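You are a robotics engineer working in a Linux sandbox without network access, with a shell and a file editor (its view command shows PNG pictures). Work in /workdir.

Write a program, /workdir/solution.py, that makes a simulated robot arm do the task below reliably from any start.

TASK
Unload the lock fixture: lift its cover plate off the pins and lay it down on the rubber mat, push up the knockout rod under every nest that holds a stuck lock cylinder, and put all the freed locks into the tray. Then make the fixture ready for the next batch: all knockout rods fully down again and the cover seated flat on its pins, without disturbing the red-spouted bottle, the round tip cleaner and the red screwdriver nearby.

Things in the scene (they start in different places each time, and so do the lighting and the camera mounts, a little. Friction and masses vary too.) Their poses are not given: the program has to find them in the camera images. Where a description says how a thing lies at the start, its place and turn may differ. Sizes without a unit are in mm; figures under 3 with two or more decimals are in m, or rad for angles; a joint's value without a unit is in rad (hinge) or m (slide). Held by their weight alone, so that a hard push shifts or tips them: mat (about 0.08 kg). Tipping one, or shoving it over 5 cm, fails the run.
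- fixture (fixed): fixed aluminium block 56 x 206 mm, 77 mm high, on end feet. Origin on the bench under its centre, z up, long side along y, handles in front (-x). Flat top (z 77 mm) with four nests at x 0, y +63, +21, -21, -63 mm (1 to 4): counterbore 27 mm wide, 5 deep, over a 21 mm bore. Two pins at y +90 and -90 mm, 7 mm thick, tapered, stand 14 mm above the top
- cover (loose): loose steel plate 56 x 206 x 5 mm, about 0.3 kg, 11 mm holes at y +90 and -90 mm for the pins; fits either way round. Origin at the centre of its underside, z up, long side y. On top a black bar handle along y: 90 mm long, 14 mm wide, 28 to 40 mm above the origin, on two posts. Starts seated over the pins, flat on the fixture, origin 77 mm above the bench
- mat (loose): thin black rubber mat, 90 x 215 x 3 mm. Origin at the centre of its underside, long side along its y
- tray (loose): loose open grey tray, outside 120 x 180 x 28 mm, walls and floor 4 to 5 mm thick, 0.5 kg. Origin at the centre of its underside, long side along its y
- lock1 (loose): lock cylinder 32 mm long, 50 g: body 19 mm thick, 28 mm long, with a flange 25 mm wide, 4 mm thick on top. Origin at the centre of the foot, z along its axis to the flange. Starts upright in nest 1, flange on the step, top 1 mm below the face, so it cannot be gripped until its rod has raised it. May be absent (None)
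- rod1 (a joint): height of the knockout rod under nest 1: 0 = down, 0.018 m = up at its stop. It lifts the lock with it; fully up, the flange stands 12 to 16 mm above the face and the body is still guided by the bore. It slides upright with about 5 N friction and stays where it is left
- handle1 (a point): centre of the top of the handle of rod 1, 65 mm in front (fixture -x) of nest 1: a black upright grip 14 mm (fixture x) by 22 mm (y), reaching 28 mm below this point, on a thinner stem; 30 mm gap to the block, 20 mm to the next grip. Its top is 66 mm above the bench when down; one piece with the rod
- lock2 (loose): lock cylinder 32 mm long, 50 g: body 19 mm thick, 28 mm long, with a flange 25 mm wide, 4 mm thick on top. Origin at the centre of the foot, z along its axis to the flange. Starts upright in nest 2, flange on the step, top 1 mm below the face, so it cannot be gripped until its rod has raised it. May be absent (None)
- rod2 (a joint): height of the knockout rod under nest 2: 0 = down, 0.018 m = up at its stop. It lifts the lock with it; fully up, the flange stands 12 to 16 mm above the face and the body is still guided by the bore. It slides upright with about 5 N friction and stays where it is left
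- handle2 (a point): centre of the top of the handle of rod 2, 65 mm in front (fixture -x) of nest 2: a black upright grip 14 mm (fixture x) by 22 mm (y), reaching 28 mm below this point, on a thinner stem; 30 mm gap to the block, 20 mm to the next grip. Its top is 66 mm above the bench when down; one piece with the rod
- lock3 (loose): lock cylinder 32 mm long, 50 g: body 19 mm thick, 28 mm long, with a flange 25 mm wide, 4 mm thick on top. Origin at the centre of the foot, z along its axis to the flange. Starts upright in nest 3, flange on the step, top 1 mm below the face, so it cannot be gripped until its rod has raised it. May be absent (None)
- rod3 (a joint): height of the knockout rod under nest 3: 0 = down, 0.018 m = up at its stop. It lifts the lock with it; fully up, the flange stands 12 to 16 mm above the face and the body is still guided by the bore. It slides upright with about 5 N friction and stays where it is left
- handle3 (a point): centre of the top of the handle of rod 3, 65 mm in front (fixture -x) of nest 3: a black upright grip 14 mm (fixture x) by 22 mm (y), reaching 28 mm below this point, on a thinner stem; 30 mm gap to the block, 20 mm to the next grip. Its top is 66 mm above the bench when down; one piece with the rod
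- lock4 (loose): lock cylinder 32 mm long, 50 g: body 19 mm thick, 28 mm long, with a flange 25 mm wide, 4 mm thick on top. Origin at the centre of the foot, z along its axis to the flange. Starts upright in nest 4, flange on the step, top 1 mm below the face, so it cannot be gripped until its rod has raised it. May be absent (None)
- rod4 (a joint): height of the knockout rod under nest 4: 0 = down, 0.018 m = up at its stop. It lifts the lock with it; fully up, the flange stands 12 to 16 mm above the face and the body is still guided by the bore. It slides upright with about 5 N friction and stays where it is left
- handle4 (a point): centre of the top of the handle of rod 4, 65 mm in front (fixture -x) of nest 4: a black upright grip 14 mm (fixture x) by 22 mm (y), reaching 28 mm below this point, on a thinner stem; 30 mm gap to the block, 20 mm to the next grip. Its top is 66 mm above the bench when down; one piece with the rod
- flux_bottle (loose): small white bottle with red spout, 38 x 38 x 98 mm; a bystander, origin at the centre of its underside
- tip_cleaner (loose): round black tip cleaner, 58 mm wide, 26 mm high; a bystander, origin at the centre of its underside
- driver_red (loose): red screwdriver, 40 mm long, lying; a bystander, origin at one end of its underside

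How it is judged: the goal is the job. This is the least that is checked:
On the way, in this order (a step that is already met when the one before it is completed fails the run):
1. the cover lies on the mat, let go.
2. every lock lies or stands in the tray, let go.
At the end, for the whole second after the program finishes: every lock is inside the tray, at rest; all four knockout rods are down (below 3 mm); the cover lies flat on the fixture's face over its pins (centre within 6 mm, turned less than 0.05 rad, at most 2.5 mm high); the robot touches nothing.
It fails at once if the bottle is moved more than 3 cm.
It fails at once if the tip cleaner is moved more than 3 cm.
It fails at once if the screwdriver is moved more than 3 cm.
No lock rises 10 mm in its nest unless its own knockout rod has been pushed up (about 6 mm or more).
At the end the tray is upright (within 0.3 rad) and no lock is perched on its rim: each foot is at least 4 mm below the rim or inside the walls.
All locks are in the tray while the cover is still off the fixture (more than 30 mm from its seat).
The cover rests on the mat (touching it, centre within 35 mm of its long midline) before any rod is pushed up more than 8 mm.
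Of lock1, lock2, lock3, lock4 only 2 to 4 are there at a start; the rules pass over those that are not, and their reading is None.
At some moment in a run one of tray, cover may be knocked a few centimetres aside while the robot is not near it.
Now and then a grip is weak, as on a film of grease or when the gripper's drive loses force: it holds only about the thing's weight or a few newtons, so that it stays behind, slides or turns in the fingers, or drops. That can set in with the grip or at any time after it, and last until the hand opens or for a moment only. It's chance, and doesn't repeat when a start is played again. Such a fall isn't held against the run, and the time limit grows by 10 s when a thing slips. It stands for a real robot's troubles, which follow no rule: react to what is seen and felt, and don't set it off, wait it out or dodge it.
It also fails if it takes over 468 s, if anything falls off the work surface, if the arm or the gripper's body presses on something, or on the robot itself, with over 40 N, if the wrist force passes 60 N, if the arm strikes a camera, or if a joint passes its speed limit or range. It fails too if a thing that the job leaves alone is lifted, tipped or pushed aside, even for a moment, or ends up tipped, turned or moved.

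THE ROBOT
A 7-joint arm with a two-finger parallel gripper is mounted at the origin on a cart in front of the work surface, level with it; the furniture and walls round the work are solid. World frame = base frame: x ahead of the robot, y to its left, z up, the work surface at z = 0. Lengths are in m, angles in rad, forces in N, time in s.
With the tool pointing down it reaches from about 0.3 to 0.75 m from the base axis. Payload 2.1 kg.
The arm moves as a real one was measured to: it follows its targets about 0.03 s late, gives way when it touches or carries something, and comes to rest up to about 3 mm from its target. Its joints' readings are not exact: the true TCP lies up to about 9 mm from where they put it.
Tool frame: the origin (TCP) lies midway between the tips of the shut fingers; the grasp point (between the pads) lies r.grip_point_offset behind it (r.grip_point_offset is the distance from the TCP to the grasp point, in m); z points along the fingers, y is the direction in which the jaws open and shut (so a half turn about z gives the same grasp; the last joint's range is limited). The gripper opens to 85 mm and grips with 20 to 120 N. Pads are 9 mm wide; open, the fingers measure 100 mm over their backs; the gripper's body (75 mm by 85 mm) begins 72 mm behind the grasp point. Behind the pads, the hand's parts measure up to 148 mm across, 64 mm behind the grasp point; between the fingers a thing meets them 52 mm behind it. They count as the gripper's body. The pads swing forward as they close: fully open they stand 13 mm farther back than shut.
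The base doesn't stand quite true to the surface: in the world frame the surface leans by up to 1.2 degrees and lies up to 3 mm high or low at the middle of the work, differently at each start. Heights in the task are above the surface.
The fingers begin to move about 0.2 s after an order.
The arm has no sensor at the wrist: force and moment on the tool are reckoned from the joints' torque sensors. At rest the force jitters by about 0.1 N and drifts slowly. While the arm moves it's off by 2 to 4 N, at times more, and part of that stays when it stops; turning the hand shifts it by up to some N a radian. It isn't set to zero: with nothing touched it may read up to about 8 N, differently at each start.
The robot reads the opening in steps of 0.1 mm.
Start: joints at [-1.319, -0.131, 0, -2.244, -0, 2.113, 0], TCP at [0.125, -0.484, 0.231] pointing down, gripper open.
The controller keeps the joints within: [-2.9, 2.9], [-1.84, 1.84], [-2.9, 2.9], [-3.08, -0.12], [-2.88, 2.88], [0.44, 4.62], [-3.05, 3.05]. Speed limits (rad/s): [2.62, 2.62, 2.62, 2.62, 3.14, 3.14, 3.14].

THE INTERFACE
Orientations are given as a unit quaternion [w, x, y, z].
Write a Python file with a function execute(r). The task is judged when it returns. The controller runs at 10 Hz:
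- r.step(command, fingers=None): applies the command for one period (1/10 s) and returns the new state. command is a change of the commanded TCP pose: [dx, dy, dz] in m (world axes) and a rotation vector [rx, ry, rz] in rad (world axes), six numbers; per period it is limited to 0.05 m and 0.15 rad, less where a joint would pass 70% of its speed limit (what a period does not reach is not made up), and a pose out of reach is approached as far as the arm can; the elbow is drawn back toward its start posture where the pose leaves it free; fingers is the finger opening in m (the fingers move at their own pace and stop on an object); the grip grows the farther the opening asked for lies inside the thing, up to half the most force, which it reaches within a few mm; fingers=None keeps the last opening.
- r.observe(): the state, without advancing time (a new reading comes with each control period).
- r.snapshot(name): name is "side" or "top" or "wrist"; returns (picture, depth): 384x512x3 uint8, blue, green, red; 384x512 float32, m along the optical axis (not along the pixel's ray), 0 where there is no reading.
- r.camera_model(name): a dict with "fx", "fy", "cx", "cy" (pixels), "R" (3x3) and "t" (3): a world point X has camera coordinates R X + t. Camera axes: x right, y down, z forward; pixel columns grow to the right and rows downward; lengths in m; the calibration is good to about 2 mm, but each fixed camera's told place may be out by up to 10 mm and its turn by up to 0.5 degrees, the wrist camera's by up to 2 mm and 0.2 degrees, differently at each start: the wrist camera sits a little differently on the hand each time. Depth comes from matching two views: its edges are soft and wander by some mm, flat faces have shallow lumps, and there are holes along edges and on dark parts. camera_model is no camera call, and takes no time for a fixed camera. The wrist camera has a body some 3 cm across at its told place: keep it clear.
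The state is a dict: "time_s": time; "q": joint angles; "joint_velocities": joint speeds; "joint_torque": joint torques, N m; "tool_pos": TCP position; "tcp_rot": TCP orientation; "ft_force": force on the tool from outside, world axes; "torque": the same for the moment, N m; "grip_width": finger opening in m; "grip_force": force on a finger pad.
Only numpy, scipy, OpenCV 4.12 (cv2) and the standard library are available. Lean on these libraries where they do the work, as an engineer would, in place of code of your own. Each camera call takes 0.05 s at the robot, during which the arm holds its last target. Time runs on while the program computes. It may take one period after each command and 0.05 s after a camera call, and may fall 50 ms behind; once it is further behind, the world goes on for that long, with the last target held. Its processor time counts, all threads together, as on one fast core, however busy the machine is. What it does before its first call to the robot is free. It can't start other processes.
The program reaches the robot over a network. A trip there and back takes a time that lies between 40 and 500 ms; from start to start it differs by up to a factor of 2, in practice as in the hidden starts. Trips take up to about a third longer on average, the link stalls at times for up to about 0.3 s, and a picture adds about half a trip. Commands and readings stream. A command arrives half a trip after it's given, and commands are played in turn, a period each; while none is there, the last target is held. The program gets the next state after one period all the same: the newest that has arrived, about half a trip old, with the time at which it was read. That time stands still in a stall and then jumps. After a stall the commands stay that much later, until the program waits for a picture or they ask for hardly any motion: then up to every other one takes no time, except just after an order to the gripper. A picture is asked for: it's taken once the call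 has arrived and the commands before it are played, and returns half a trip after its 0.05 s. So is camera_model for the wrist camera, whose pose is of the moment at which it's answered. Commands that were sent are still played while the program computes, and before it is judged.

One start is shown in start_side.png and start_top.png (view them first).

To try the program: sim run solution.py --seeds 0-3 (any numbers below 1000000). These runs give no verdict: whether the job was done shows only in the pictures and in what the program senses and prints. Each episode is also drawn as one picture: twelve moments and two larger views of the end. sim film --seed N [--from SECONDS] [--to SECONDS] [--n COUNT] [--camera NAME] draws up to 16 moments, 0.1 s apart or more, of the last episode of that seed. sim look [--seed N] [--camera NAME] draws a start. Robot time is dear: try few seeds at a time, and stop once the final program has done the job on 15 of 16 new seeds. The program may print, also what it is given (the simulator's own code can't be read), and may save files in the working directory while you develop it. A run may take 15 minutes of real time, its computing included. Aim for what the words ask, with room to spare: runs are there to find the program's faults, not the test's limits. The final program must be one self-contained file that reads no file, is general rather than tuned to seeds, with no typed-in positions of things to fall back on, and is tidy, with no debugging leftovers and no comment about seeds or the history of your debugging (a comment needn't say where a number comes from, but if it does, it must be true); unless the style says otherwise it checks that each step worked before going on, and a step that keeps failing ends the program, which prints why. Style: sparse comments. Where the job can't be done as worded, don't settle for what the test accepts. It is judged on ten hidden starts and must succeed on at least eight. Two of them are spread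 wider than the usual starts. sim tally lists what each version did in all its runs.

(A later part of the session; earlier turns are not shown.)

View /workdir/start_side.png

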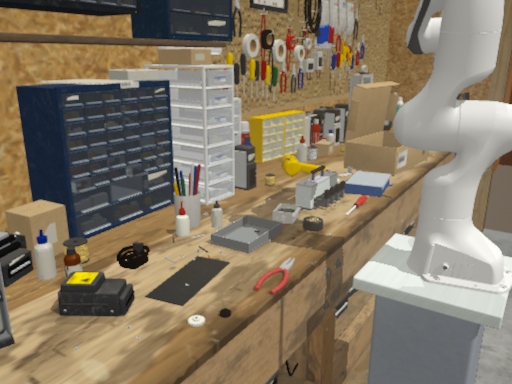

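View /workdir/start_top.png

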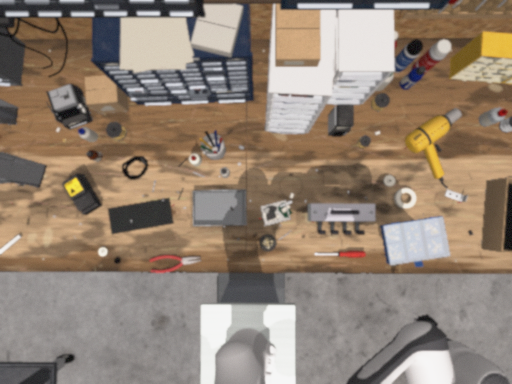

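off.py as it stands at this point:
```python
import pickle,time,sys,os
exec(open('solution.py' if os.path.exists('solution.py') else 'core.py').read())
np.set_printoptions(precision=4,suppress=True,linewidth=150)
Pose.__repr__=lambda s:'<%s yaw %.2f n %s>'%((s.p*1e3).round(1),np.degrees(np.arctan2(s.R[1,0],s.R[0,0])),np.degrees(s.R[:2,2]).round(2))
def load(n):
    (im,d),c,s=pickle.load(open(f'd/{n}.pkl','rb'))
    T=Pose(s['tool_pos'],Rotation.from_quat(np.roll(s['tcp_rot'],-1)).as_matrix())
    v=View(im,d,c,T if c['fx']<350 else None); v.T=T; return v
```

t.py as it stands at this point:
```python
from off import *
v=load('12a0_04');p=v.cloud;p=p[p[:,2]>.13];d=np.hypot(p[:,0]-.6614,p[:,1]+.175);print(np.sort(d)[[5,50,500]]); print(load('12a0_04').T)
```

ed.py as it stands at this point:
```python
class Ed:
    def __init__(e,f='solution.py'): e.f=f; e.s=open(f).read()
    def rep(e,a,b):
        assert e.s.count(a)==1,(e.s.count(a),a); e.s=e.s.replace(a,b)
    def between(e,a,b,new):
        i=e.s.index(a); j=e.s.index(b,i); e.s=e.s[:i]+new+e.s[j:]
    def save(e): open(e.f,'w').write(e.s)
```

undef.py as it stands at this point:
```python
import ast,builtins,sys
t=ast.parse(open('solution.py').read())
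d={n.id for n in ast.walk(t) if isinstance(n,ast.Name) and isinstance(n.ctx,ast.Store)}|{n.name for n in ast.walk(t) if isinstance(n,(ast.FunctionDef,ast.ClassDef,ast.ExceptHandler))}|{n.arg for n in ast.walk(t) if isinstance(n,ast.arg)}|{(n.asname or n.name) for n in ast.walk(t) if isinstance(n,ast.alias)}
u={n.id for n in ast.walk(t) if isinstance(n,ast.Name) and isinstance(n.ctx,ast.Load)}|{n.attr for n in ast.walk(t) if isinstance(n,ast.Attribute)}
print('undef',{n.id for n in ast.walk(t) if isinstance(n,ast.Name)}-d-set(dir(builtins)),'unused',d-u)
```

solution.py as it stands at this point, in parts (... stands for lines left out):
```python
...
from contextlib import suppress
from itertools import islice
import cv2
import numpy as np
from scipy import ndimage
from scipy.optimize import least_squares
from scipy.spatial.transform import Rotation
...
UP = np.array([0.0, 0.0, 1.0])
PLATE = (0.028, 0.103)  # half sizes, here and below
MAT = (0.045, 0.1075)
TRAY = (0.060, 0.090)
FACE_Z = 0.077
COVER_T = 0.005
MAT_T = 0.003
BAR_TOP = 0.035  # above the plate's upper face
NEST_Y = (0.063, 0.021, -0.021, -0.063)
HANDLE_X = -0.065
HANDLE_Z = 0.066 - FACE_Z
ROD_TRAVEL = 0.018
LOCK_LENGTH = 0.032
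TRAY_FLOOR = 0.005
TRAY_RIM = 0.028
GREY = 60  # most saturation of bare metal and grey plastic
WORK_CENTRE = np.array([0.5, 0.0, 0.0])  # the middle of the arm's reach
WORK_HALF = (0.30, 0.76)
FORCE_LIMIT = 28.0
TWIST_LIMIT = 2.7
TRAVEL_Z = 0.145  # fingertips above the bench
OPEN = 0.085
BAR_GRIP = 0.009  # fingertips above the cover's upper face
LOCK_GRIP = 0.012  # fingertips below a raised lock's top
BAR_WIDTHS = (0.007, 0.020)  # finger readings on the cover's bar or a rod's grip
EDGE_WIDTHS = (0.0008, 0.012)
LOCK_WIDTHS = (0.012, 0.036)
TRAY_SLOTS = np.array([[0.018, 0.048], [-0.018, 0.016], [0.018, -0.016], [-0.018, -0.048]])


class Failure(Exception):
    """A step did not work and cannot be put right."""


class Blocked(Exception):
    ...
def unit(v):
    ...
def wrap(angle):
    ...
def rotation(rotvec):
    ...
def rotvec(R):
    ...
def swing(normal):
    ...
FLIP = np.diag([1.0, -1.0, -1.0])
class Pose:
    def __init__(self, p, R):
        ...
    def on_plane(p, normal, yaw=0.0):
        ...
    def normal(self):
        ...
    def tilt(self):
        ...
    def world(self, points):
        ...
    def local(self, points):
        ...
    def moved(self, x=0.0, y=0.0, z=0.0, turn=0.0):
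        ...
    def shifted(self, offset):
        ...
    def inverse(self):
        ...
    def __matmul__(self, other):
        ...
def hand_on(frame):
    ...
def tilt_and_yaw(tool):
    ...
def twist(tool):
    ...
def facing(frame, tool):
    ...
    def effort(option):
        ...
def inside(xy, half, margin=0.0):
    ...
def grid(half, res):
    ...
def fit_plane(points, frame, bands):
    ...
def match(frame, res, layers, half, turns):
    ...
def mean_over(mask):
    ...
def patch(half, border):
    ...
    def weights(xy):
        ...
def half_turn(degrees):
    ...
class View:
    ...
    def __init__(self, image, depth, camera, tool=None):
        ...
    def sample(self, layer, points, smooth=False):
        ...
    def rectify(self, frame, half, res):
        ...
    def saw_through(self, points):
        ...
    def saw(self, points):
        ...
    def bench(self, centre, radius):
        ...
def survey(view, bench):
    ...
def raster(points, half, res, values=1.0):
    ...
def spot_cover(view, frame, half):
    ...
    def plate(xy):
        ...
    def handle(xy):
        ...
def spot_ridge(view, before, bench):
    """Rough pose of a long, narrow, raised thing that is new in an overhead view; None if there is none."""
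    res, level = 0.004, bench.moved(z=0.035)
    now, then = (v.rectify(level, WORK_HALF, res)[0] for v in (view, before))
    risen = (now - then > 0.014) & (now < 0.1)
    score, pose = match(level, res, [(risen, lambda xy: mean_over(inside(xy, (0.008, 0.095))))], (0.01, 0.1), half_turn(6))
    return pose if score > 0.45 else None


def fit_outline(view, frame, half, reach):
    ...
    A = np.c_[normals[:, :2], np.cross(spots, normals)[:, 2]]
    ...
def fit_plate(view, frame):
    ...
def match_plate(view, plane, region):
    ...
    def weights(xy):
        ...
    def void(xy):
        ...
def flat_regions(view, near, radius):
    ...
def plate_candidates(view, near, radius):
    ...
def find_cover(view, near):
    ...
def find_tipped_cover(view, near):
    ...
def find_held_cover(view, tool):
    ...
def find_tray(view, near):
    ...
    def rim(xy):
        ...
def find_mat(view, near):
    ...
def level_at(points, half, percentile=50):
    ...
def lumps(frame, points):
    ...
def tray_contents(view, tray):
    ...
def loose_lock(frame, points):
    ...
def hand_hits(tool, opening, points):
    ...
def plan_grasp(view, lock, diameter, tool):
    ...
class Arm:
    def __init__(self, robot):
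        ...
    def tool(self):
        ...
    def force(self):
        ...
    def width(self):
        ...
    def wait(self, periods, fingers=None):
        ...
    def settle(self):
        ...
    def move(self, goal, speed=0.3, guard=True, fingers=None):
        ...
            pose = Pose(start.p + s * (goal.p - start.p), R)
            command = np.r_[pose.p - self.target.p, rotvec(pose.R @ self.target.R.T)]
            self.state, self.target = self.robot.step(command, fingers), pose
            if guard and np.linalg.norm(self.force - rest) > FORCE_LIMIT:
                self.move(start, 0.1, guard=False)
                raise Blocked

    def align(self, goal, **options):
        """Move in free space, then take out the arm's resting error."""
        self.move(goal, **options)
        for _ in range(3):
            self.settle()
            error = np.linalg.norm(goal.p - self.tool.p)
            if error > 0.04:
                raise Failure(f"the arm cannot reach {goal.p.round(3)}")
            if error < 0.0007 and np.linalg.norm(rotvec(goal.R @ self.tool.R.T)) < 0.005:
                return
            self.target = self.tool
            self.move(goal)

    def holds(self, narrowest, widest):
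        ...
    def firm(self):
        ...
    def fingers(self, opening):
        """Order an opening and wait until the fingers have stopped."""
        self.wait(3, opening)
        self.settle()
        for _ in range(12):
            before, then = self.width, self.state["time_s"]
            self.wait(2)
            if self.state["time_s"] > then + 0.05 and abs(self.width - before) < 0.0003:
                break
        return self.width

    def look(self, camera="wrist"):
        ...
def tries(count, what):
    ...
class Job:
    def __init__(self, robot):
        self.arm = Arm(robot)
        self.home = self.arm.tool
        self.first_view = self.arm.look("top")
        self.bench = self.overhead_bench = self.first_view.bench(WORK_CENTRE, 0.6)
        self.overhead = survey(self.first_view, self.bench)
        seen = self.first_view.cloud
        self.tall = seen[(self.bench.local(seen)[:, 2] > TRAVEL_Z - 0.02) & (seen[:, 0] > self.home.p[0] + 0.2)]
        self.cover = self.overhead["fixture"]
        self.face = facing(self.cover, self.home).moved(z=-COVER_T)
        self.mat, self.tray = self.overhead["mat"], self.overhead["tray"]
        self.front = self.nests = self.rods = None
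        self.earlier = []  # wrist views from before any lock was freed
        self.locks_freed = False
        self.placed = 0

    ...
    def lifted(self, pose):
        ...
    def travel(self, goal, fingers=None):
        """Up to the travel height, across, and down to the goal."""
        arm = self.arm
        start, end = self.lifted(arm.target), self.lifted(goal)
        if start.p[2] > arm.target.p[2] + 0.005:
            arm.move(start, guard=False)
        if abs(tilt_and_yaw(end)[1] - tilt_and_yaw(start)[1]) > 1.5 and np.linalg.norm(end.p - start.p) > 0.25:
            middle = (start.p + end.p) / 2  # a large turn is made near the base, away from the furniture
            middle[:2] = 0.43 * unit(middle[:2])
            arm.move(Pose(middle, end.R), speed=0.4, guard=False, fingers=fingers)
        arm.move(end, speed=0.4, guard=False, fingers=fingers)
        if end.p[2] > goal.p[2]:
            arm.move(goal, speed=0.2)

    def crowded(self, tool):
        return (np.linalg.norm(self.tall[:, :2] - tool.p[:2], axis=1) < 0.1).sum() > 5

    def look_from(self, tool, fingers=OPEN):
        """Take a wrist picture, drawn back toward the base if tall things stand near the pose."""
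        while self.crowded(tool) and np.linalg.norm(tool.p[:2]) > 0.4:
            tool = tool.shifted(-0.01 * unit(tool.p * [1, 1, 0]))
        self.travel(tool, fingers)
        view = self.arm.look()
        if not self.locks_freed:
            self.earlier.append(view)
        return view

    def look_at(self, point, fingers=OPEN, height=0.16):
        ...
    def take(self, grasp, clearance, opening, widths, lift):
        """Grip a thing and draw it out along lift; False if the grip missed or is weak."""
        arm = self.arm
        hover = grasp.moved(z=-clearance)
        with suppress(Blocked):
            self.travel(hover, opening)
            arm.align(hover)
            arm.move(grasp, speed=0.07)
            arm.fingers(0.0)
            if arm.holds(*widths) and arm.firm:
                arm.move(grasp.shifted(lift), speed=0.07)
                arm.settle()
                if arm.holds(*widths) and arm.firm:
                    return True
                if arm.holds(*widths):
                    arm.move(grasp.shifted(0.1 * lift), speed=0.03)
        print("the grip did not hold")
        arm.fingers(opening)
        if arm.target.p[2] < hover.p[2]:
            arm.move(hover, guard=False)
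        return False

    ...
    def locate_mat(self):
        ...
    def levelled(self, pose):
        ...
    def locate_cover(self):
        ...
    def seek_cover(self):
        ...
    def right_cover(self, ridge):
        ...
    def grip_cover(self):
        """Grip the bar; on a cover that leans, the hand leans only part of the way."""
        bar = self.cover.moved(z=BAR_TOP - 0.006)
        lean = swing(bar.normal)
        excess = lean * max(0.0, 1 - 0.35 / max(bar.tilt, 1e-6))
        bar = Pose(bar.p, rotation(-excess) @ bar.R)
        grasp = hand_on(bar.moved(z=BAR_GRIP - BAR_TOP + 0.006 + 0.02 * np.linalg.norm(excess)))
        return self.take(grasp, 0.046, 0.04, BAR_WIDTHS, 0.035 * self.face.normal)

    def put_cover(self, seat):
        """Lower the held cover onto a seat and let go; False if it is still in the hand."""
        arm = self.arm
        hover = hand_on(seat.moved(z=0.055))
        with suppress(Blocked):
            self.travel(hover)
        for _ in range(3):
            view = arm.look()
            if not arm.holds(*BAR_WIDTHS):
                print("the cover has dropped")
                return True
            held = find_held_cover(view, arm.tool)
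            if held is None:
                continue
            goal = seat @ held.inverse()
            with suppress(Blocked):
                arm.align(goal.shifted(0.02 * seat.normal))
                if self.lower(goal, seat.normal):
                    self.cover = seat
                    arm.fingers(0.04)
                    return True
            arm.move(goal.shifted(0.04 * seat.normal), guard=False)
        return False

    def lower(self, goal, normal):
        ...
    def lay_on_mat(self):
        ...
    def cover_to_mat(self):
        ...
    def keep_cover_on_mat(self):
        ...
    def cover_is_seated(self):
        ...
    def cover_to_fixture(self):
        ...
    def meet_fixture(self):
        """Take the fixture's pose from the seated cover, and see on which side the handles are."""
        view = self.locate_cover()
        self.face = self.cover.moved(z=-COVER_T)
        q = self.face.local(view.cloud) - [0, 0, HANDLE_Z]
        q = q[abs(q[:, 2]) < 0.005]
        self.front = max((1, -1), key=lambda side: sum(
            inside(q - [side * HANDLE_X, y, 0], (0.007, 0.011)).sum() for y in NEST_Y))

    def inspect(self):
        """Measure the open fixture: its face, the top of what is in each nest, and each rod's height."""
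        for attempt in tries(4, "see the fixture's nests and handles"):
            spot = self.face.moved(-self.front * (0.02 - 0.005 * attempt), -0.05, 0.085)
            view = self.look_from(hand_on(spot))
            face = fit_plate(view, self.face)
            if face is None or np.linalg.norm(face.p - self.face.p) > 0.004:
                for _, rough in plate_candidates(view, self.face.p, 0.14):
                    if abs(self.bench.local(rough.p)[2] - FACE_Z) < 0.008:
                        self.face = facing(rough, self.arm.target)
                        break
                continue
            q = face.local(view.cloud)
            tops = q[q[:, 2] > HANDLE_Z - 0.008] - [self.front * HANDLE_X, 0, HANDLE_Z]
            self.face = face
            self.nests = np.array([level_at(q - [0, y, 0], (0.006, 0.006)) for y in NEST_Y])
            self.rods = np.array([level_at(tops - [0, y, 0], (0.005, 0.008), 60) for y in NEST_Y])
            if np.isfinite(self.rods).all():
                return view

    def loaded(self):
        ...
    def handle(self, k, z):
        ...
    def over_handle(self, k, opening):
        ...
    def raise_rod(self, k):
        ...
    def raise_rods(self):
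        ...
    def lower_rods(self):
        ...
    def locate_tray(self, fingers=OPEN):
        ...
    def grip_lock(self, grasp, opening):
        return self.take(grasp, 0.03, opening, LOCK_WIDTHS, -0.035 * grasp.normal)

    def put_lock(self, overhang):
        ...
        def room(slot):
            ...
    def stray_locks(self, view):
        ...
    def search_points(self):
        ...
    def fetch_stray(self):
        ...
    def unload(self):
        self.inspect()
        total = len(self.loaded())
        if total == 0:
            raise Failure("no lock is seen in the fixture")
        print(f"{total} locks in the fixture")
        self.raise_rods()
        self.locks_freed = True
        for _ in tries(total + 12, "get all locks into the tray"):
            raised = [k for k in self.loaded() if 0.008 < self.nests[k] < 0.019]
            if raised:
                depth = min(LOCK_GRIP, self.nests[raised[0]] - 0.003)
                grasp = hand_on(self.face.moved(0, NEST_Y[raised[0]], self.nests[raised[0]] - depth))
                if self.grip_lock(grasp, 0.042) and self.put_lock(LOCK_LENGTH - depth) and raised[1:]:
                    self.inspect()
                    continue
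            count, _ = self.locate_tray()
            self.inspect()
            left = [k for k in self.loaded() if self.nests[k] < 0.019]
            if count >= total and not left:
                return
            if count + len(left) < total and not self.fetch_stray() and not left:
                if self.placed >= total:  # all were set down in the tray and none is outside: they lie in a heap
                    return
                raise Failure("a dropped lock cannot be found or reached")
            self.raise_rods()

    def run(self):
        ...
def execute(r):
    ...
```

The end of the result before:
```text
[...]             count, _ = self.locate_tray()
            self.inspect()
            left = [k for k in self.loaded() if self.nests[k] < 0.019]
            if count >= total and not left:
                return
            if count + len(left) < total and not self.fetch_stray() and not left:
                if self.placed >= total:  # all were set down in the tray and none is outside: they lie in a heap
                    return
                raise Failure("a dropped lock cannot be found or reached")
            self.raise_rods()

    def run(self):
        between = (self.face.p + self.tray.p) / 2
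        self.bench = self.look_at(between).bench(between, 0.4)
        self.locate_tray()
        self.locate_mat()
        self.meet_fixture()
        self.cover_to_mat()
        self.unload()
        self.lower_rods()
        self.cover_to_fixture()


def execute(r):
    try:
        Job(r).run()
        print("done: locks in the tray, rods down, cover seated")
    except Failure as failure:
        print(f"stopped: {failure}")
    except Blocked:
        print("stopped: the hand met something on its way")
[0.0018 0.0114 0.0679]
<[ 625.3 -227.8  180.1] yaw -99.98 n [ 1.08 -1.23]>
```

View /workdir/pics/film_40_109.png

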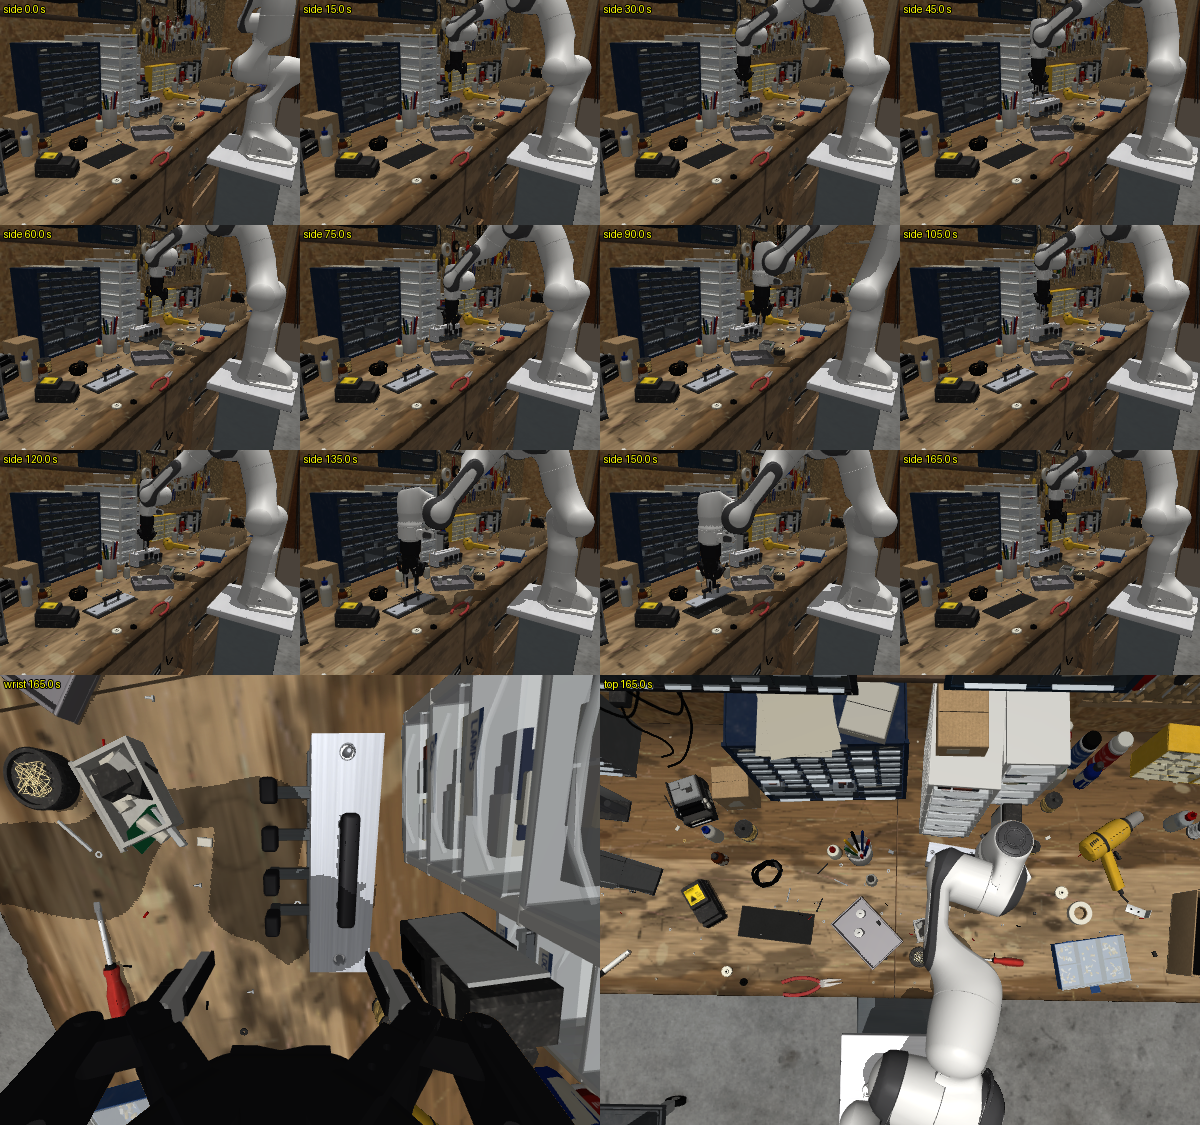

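```bash
cd /workdir; cat > t.py <<'E'
from off import *
v=load('12a0_04');F=Pose.on_plane([.6614,-.175,.0895],unit([-.0166,.015,1]),np.radians(-8.3));q=F.local(v.cloud);q=q[(q[:,2]>.02)&(q[:,0]>.035)]
for y in np.arange(-.12,.15,.03):
    print(round(y,2),[ (np.percentile(k[:,0],2).round(3) if len(k:=q[(abs(q[:,1]-y)<.015)&(abs(q[:,2]-z)<.025)])>20 else None) for z in (.045,.095,.145,.195)])
E
python3 t.py | sed 's/np.float64//g'
```

```text
-0.12 [(0.085), (0.087), None, None]
-0.09 [(0.083), (0.085), None, None]
-0.06 [(0.094), (0.128), None, None]
-0.03 [(0.095), None, None, None]
0.0 [(0.071), (0.071), (0.072), None]
0.03 [(0.062), (0.06), (0.06), None]
0.06 [(0.058), (0.056), (0.058), None]
0.09 [(0.057), (0.056), None, None]
0.12 [None, None, None, None]
0.15 [None, None, None, None]
```

```bash
cd /workdir; grep -A14 'seed 109' log1.txt >/dev/null; grep -m1 inspect log1.txt | cut -c1-200; python3 - <<'E'
from ed import Ed
e=Ed()
e.rep("TRAY_SLOTS =",'''# The bulky parts of hand, wrist and camera as balls in the tool frame: x, y, z, radius.
BULK = np.array([[0, 0.046, -0.11, 0.021], [0, -0.046, -0.11, 0.021], [0, 0, -0.12, 0.045],
                 [0, 0, -0.22, 0.056], [-0.083, -0.007, -0.172, 0.025]])
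WALL_GAP = 0.012
TRAY_SLOTS =''')
e.rep('''    def look_from(self''','''    def wall_gap(self, tool):
        """Distance between the hand and the tall things round the fixture, counted up to WALL_GAP."""
        apart = np.linalg.norm(self.walls[:, None, :2] - tool.world(BULK[:, :3])[:, :2], axis=2)
        return (apart - BULK[:, 3]).min(initial=WALL_GAP)

    def leaned(self, frame, angle):
        """The frame tilted toward the fixture's front."""
        return Pose(frame.p, rotation(-self.front * angle * self.face.R[:, 1]) @ frame.R)

    def look_from(self''')
e.rep("        self.front = self.nests = self.rods = None","        self.front = self.walls = self.nests = self.rods = None")
e.rep('''        q = self.face.local(view.cloud) - [0, 0, HANDLE_Z]
        q = q[abs(q[:, 2]) < 0.005]
''','''        q = self.face.local(view.cloud)
        self.walls = view.cloud[(q[:, 2] > 0.06) & ~inside(q, PLATE)][::3]
        q = q[abs(q[:, 2] - HANDLE_Z) < 0.005]
''')
e.rep('''from the seated cover, and see on which side the handles are."""''','''from the seated cover; note the handles' side and tall things near."""''')
e.rep('''        grasp = hand_on(bar.moved(z=BAR_GRIP - BAR_TOP + 0.006 + 0.02 * np.linalg.norm(excess)))
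''','''        depth = BAR_TOP - 0.006 - BAR_GRIP - 0.02 * np.linalg.norm(excess)
        grasp = max((hand_on(self.leaned(bar, angle).moved(z=-depth)) for angle in COVER_LEANS), key=self.wall_gap)
''')
e.rep("WALL_GAP = 0.012\n","WALL_GAP = 0.012\nCOVER_LEANS = (0.0, 0.06, 0.12, 0.18)\nLOCK_APPROACHES = ((0, 0.0), (0, 0.08), (60, 0.08), (60, 0.2))  # turn in degrees, lean\n")
e.rep('''        arm = self.arm
        hover = hand_on(seat.moved(z=0.055))
        with suppress(Blocked):
            self.travel(hover)
''','''        arm, up = self.arm, seat.normal
        seat = max((self.leaned(seat, angle).shifted(angle * PLATE[0] * up) for angle in COVER_LEANS),
                   key=lambda option: self.wall_gap(hand_on(option.moved(z=BAR_GRIP))))
        with suppress(Blocked):
            self.travel(hand_on(seat.shifted(0.055 * up)))
''')
e.rep("0.02 * seat.normal","0.02 * up");e.rep("0.04 * seat.normal","0.04 * up");e.rep("self.lower(goal, seat.normal)","self.lower(goal, up)")
e.rep("LOCK_WIDTHS, -0.035 * grasp.normal)",'''LOCK_WIDTHS, 0.035 * self.face.normal)

    def deliver(self, k):
        """Take the raised lock from nest k to the tray."""
        depth = min(LOCK_GRIP, self.nests[k] - 0.003)
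        flanges = (self.leaned(self.face.moved(0, NEST_Y[k], self.nests[k], self.front * np.radians(turn)), lean)
                   for turn, lean in LOCK_APPROACHES)
        grasp = max((hand_on(flange.moved(z=-depth)) for flange in flanges), key=self.wall_gap)
        return self.grip_lock(grasp, 0.04) and self.put_lock(LOCK_LENGTH - depth)''')
e.between("            if raised:\n","            count, _ =",'''            if raised and self.deliver(raised[0]) and raised[1:]:
                self.inspect()
                continue
''')
e.rep('''    score, pose = match(level, res, [(risen, lambda xy: mean_over(inside(xy, (0.008, 0.095))))], (0.01, 0.1), half_turn(6))
''','''    layers = [(risen, lambda xy: mean_over(inside(xy, (0.008, 0.095))))]
    score, pose = match(level, res, layers, (0.01, 0.1), half_turn(6))
''')
e.rep("                break\n        return self.width\n","                return\n")
e.rep("            if np.isfinite(self.rods).all():\n                return view","            if np.isfinite(self.rods).all():\n                return")
e.rep('''    def align(self, goal, **options):''','''    def align(self, goal, fingers=None):''');e.rep("self.move(goal, **options)","self.move(goal, fingers=fingers)")
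e.save()
E
python3 undef.py; cat >> dbg.py <<'E'
_trace(Job,'take',lambda s,o,a:(a[0],'gap %.1f'%(s.wall_gap(a[0])*1e3)))
E
cat solution.py dbg.py > dev.py; cp dev.py dev2.py; echo "WALL_GAP=.05" >> dev2.py; sim run dev.py --seeds 119 > log1.txt;  sim run dev2.py --seeds 113 >> log1.txt; cut -c1-150 log1.txt | grep -v -e locate_tray -e grip_ -e put_
```

```text
    [10]  60.9 inspect (<[ 661.6 -174.6   89.4] yaw -8.38 n [-1.16  0.93]>, array([ -0.6,  -1. , -34.4, -32.6]), array([0.3, 0.4, 0.3, 0.3]))
undef set() unused {None, 'execute', '__init__', '__matmul__', '_'}
seed 119: ran (186.43 s, 8.89 s of it while the program computed)
  peaks (forces smoothed over 0.04 s; joint_speed as a share of its limit): {'wrist_N': 17.99, 'joint_speed': 0.44}
  printed:
    TAG 2d64
    [3]  10.8 locate_mat <[454.4 101.4   6.4] yaw -14.00 n [-0.61 -0.33]>
    [4]  13.2 locate_cover (<[ 646.4 -166.5   85.8] yaw -13.08 n [-0.7  -0.41]>, 'rel face', <[ 7.7 -3.9  3.6] yaw 0.93 n [-0.65  0.09]>, 'rel mat', a
      18.9 take (<[ 646.2 -166.6   94.8] yaw -103.08 n [0.7  0.41]>, 'gap 12.0')
    [5]   held <[-0.3  0.1  9.1] yaw -89.95 n [-0.06  0.06]>
      25.7 lower (True, array([-1.6, -0.7,  0.2]), array([-5.1, -1.3,  6.5]))
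    [6]  28.9 locate_cover (<[453.   99.6  11.4] yaw -13.83 n [-0.43 -0.38]>, 'rel face', <[-249.3  214.7  -68.9] yaw -0.75 n [0.25 0.1 ]>, 'rel mat',
    [7]  31.7 inspect (<[ 646.6 -165.4   80.3] yaw -13.04 n [-0.66 -0.41]>, array([-0.7, -0.8, -0.7, -0.7]), array([0.3, 0.2, 0.3, 0.2]))
    4 locks in the fixture
    [8][9][10]the cover has been knocked aside
    [11]  49.3 locate_mat <[452.9 103.9   6.5] yaw -15.00 n [-0.64 -0.35]>
    [12]  50.6 locate_cover (<[475.9  71.8  11.3] yaw -18.03 n [-0.56 -0.31]>, 'rel face', <[-220.5  192.   -68.8] yaw -4.99 n [0.08 0.12]>, 'rel mat'
      56.1 take (<[475.8  71.8  20.3] yaw -108.03 n [0.56 0.31]>, 'gap 12.0')
    [13]   held <[-1.9 -0.   9.6] yaw -90.03 n [ 0.11 -0.  ]>
      62.4 lower (True, array([-1.6, -0.4, -0. ]), array([-4.6, -2.7,  7.3]))
    [14]  65.6 locate_cover (<[451.4 102.6  11.4] yaw -15.04 n [-0.51 -0.38]>, 'rel face', <[-251.3  216.5  -68.6] yaw -2.01 n [0.14 0.07]>, 'rel mat'
    [15][16]  81.7 inspect (<[ 646.5 -166.4   81. ] yaw -13.12 n [-0.75 -0.32]>, array([16. , 16.1, 16.1, 16.1]), array([18.3, 18.1, 18.1, 18.1]))
      88.0 take (<[ 661.6 -105.3   85.5] yaw -43.25 n [ 5.21 -0.72]>, 'gap 12.0')
    [18]  99.6 inspect (<[ 646.5 -166.3   80.8] yaw -13.12 n [-0.75 -0.36]>, array([-17.8,  16.2,  16.2,  16.3]), array([18.1, 18.4, 18.2, 17.9]))
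     104.3 take (<[ 652.2 -146.1   85.3] yaw -103.11 n [ 5.21 -0.68]>, 'gap 12.0')
    [20] 115.6 inspect (<[ 646.6 -166.2   80.9] yaw -13.07 n [-0.7  -0.37]>, array([-17.6, -17.4,  16.1,  16.3]), array([18. , 18.1, 18.2, 18.1]))
     120.1 take (<[ 641.8 -186.6   84.9] yaw -103.06 n [0.7  0.37]>, 'gap 12.0')
    [22] 131.2 inspect (<[ 646.7 -166.1   80.7] yaw -13.10 n [-0.72 -0.39]>, array([-17.5, -17.7, -17.2,  16.2]), array([18. , 18. , 17.9, 18.3]))
     135.6 take (<[ 632.4 -227.5   84.4] yaw -103.09 n [0.72 0.39]>, 'gap 12.0')
    [25] 148.4 inspect (<[ 646.6 -166.    81. ] yaw -13.06 n [-0.76 -0.39]>, array([-17.7, -17.6, -17.7, -16.8]), array([18.3, 18. , 17.9, 17.8]))
    [26] 165.5 inspect (<[ 646.4 -166.4   80.9] yaw -13.08 n [-0.65 -0.33]>, array([-36.6, -36. , -34.4, -33.1]), array([-0. , -0.2, -0.1, -0.2]))
    [27] 167.7 locate_cover (<[451.  102.7  11.3] yaw -15.04 n [-0.47 -0.37]>, 'rel face', <[-251.8  217.3  -68.9] yaw -1.97 n [0.18 0.01]>, 'rel mat'
     173.9 take (<[451.  102.6  20.3] yaw -105.04 n [0.47 0.37]>, 'gap 12.0')
    [28]   held <[-1.5  0.   9.6] yaw -89.98 n [0.15 0.14]>
     181.7 lower (True, array([-0.4,  0.2,  0.2]), array([-1.8, -1.4, -0. ]))
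    [29] 184.7 locate_cover (<[ 646.  -166.7   85.9] yaw -13.15 n [-0.7  -0.33]>, 'rel face', <[-0.3 -0.4  5. ] yaw -0.07 n [-0.05 -0.01]>, 'rel mat',
    done: locks in the tray, rods down, cover seated
seed 119 drawn, picture: /workdir/pics/film_41_119.png
1 run
seed 113: ran (153.98 s, 7.46 s of it while the program computed)
  peaks (forces smoothed over 0.04 s; joint_speed as a share of its limit): {'wrist_N': 17.86, 'joint_speed': 0.44}
  printed:
    TAG 995d
    [3]  11.5 locate_mat <[510.3 109.6  10.4] yaw -10.00 n [-0.33 -0.51]>
    [4]  14.4 locate_cover (<[ 639.3 -204.5   87.9] yaw -0.99 n [-0.4  -0.49]>, 'rel face', <[-4.6 -3.9 10.2] yaw 1.01 n [-0.47  0.  ]>, 'rel mat', ar
    the grip did not hold
      21.4 take (<[ 642.9 -204.6   97.2] yaw -90.99 n [10.65  0.3 ]>, 'gap 46.4')
    [5]  23.8 locate_cover (<[ 639.9 -205.    88. ] yaw -1.00 n [-0.45 -0.42]>, 'rel face', <[ 0.6 -0.5  5.1] yaw -0.01 n [-0.05  0.07]>, 'rel mat', a
    the grip did not hold
      30.1 take (<[ 643.4 -205.2   97.3] yaw -91.01 n [10.7   0.23]>, 'gap 46.1')
    [6]  32.4 locate_cover (<[ 640.1 -205.2   88. ] yaw -1.02 n [-0.47 -0.44]>, 'rel face', <[ 0.8 -0.7  5.1] yaw -0.03 n [-0.07  0.04]>, 'rel mat', a
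      38.1 take (<[ 643.6 -205.3   97.3] yaw -91.02 n [10.71  0.26]>, 'gap 46.0')
    [7]   held <[-0.7  4.5  9.6] yaw -90.16 n [ 0.08 -8.19]>
      46.8 lower (True, array([-1.2, -0.4, -0.4]), array([-2.8, -0.6, -0.1]))
    [8]  50.7 locate_cover (<[509.3 109.4  15.3] yaw -9.80 n [-0.4  -0.48]>, 'rel face', <[-135.9  311.   -69.3] yaw -8.81 n [-0.    0.01]>, 'rel mat'
    [9]  54.0 inspect (<[ 639.4 -204.2   82.8] yaw -0.98 n [-0.37 -0.49]>, array([-35.1,  -0.8,  -0.6, -33.3]), array([0.1, 0.1, 0.1, 0.3]))
    2 locks in the fixture
    [10][11][12]  74.1 inspect (<[ 639.3 -204.7   83. ] yaw -1.00 n [-0.4  -0.41]>, array([-35.2,  16.1,  16.1, -33.9]), array([-0. , 17.9, 18. ,  0.3
      81.2 take (<[ 642.  -183.7   87.6] yaw -31.59 n [11.78  0.21]>, 'gap 50.0')
    [14]  94.6 inspect (<[ 639.4 -204.4   82.9] yaw -0.98 n [-0.48 -0.45]>, array([-35.2, -17.9,  16.2, -33.8]), array([ 0.1, 18. , 18. ,  0.2]))
     102.0 take (<[ 640.  -225.4   86.9] yaw -31.10 n [5.06 0.37]>, 'gap 50.0')
    [17] 117.4 inspect (<[ 639.4 -204.3   83.1] yaw -0.97 n [-0.41 -0.49]>, array([-35.5, -17.2, -17.1, -33.6]), array([ 0.1, 17.8, 17.7,  0.3]))
    [18] 130.6 inspect (<[ 639.3 -204.5   83. ] yaw -0.97 n [-0.42 -0.42]>, array([-35.4, -36.1, -34.7, -32.9]), array([ 0. , -0.1, -0.1,  0.1]))
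    [19] 133.5 locate_cover (<[509.2 109.3  15.3] yaw -9.70 n [-0.22 -0.47]>, 'rel face', <[-135.9  311.   -69.1] yaw -8.73 n [ 0.2  -0.05]>, 'rel mat
     139.8 take (<[509.1 109.3  24.3] yaw -99.70 n [0.22 0.47]>, 'gap 50.0')
    [20]   held <[-0.4  0.1 10. ] yaw -89.94 n [0.03 0.11]>
     148.4 lower (True, array([-0.6,  0.3, -0.4]), array([-0.8,  0.3,  0. ]))
    [21] 152.1 locate_cover (<[ 638.5 -204.3   88. ] yaw -1.10 n [-0.43 -0.42]>, 'rel face', <[-0.8  0.2  5. ] yaw -0.12 n [-0.01  0.  ]>, 'rel mat', 
    done: locks in the tray, rods down, cover seated
seed 113 drawn, picture: /workdir/pics/film_42_113.png
1 run
```

```bash
cd /workdir; python3 - <<'E'
from ed import Ed
e=Ed()
e.rep('''print("the grip did not hold")''','''print(f"the grip did not hold: opening {arm.width * 1000:.0f} mm, {arm.state['grip_force']:.0f} N")''')
e.save()
E
cat solution.py dbg.py > dev2.py; cat >> dev2.py <<'E'
WALL_GAP=.05
def _run(s):
    s.meet_fixture()
    for a in (.18,.12,.06,.12):
        global COVER_LEANS; COVER_LEANS=(a,); print('LEAN',a)
        if s.grip_cover(): s.put_cover(s.face.moved(z=COVER_T))
        s.locate_cover()
Job.run=_run
E
sim run dev2.py --seeds 113 | cut -c1-170
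```

```text
seed 113: ran (65.26 s, 5.22 s of it while the program computed)
  peaks (forces smoothed over 0.04 s; joint_speed as a share of its limit): {'wrist_N': 5.19, 'joint_speed': 0.31}
  printed:
    TAG 995d
    [0][1]   6.3 locate_cover (<[ 639.4 -204.9   88.6] yaw -1.00 n [-0.42 -0.34]>, 'rel face', <[-4.6 -4.3 10.9] yaw 1.00 n [-0.5   0.15]>, 'rel mat', array([ 176., -286.
    LEAN 0.18
    the grip did not hold: opening 14 mm, 12 N
      13.4 take (<[ 642.9 -205.    97.9] yaw -91.00 n [10.67  0.15]>, 'gap 46.4')
      13.4 grip_cover (False, 'w 40.0 gf 0')
    [2]  15.4 locate_cover (<[ 640.  -205.2   88.1] yaw -1.13 n [-0.5 -0.4]>, 'rel face', <[ 0.6 -0.3  4.5] yaw -0.13 n [-0.08 -0.06]>, 'rel mat', array([ 176., -286.,   
    LEAN 0.12
      21.0 take (<[ 642.3 -205.3   97.2] yaw -91.12 n [7.35 0.27]>, 'gap 40.8')
      21.0 grip_cover (True, 'w 11.7 gf 59')
    [3]   held <[-0.2  3.2  9.4] yaw -90.24 n [ 0.07 -5.4 ]>
      26.8 lower (True, array([-0.1,  0. , -1.1]), array([-2.1, -0.9,  0.8]))
      27.9 put_cover (True, 'w 40.0 gf 0')
    [4]  30.6 locate_cover (<[ 638.8 -204.7   88.1] yaw -1.13 n [-0.41 -0.42]>, 'rel face', <[-0.6  0.2  4.5] yaw -0.13 n [ 0.01 -0.09]>, 'rel mat', array([ 175., -286., 
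    LEAN 0.06
      36.3 take (<[ 639.9 -204.8   97.1] yaw -91.13 n [3.85 0.36]>, 'gap 36.4')
      36.3 grip_cover (True, 'w 11.4 gf 59')
    [5]   held <[-0.1  1.7  9.8] yaw -89.94 n [ 0.05 -2.61]>
      43.0 lower (True, array([-0.7,  0.2, -1. ]), array([-0.5,  0.5, -0.9]))
      44.2 put_cover (True, 'w 40.0 gf 0')
    [6]  46.6 locate_cover (<[ 638.7 -204.9   88. ] yaw -1.01 n [-0.4 -0.4]>, 'rel face', <[-0.7 -0.   4.4] yaw -0.01 n [ 0.02 -0.07]>, 'rel mat', array([ 175., -286.,   
    LEAN 0.12
       !grip 52.5 w 12.4 gf 35 [ 640. -205.  107.]
       !grip 52.6 w 11.2 gf 65 [ 641. -206.  116.]
      53.2 take (<[ 641.  -205.1   97.2] yaw -91.00 n [7.25 0.28]>, 'gap 41.7')
      53.2 grip_cover (True, 'w 11.2 gf 65')
    [7]   held <[-1.   0.4 11.1] yaw -89.81 n [ 0.67 -0.15]>
      59.8 lower (True, array([-0.5,  0.1, -0.9]), array([-0.5,  0.1, -1.3]))
      60.9 put_cover (True, 'w 40.0 gf 0')
    [8]  63.3 locate_cover (<[ 638.6 -204.7   88. ] yaw -1.10 n [-0.46 -0.42]>, 'rel face', <[-0.7  0.3  4.4] yaw -0.10 n [-0.03 -0.09]>, 'rel mat', array([ 175., -286., 
    done: locks in the tray, rods down, cover seated
seed 113 drawn, picture: /workdir/pics/film_43_113.png
1 run
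```

```bash
cd /workdir; sed -i 's/COVER_LEANS = (0.0, 0.06, 0.12, 0.18)/COVER_LEANS = (0.0, 0.06, 0.12)/' solution.py; md5sum solution.py; sim run solution.py --seeds 200-203; sim run solution.py --seeds 204-207
```

```text
6818285e27bd4653075d88709dc4160f  solution.py
seed 200: ran (121.41 s, 6.11 s of it while the program computed)
  peaks (forces smoothed over 0.04 s; joint_speed as a share of its limit): {'wrist_N': 18.74, 'joint_speed': 0.42}
  printed:
    2 locks in the fixture
    done: locks in the tray, rods down, cover seated
seed 201: ran (159.02 s, 6.38 s of it while the program computed)
  peaks (forces smoothed over 0.04 s; joint_speed as a share of its limit): {'wrist_N': 20.61, 'joint_speed': 0.38}
  printed:
    3 locks in the fixture
    done: locks in the tray, rods down, cover seated
seed 202: ran (155.38 s, 7.08 s of it while the program computed)
  peaks (forces smoothed over 0.04 s; joint_speed as a share of its limit): {'wrist_N': 23.42, 'joint_speed': 0.43}
  printed:
    3 locks in the fixture
    done: locks in the tray, rods down, cover seated
seed 203: ran (160.1 s, 8.03 s of it while the program computed)
  peaks (forces smoothed over 0.04 s; joint_speed as a share of its limit): {'wrist_N': 18.19, 'joint_speed': 0.41}
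  printed:
    2 locks in the fixture
    the cover has been knocked aside
    the grip did not hold: opening 0 mm, 0 N
    done: locks in the tray, rods down, cover seated
seed 200 drawn, picture: /workdir/pics/film_47_200.png
seed 201 drawn, picture: /workdir/pics/film_47_201.png
seed 202 drawn, picture: /workdir/pics/film_47_202.png
seed 203 drawn, picture: /workdir/pics/film_47_203.png
4 run
seed 204: ran (186.95 s, 8.53 s of it while the program computed)
  peaks (forces smoothed over 0.04 s; joint_speed as a share of its limit): {'wrist_N': 17.43, 'joint_speed': 0.44}
  printed:
    4 locks in the fixture
    done: locks in the tray, rods down, cover seated
seed 205: ran (191.0 s, 7.12 s of it while the program computed)
  peaks (forces smoothed over 0.04 s; joint_speed as a share of its limit): {'wrist_N': 20.61, 'joint_speed': 0.36}
  printed:
    4 locks in the fixture
    done: locks in the tray, rods down, cover seated
seed 206: ran (221.27 s, 9.28 s of it while the program computed)
  peaks (forces smoothed over 0.04 s; joint_speed as a share of its limit): {'wrist_N': 18.19, 'joint_speed': 0.44}
  printed:
    4 locks in the fixture
    the cover has been knocked aside
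    done: locks in the tray, rods down, cover seated
seed 207: ran (130.75 s, 7.2 s of it while the program computed)
  peaks (forces smoothed over 0.04 s; joint_speed as a share of its limit): {'wrist_N': 19.88, 'joint_speed': 0.34}
  printed:
    2 locks in the fixture
    done: locks in the tray, rods down, cover seated
seed 204 drawn, picture: /workdir/pics/film_51_204.png
seed 205 drawn, picture: /workdir/pics/film_51_205.png
seed 206 drawn, picture: /workdir/pics/film_51_206.png
seed 207 drawn, picture: /workdir/pics/film_51_207.png
4 run
```

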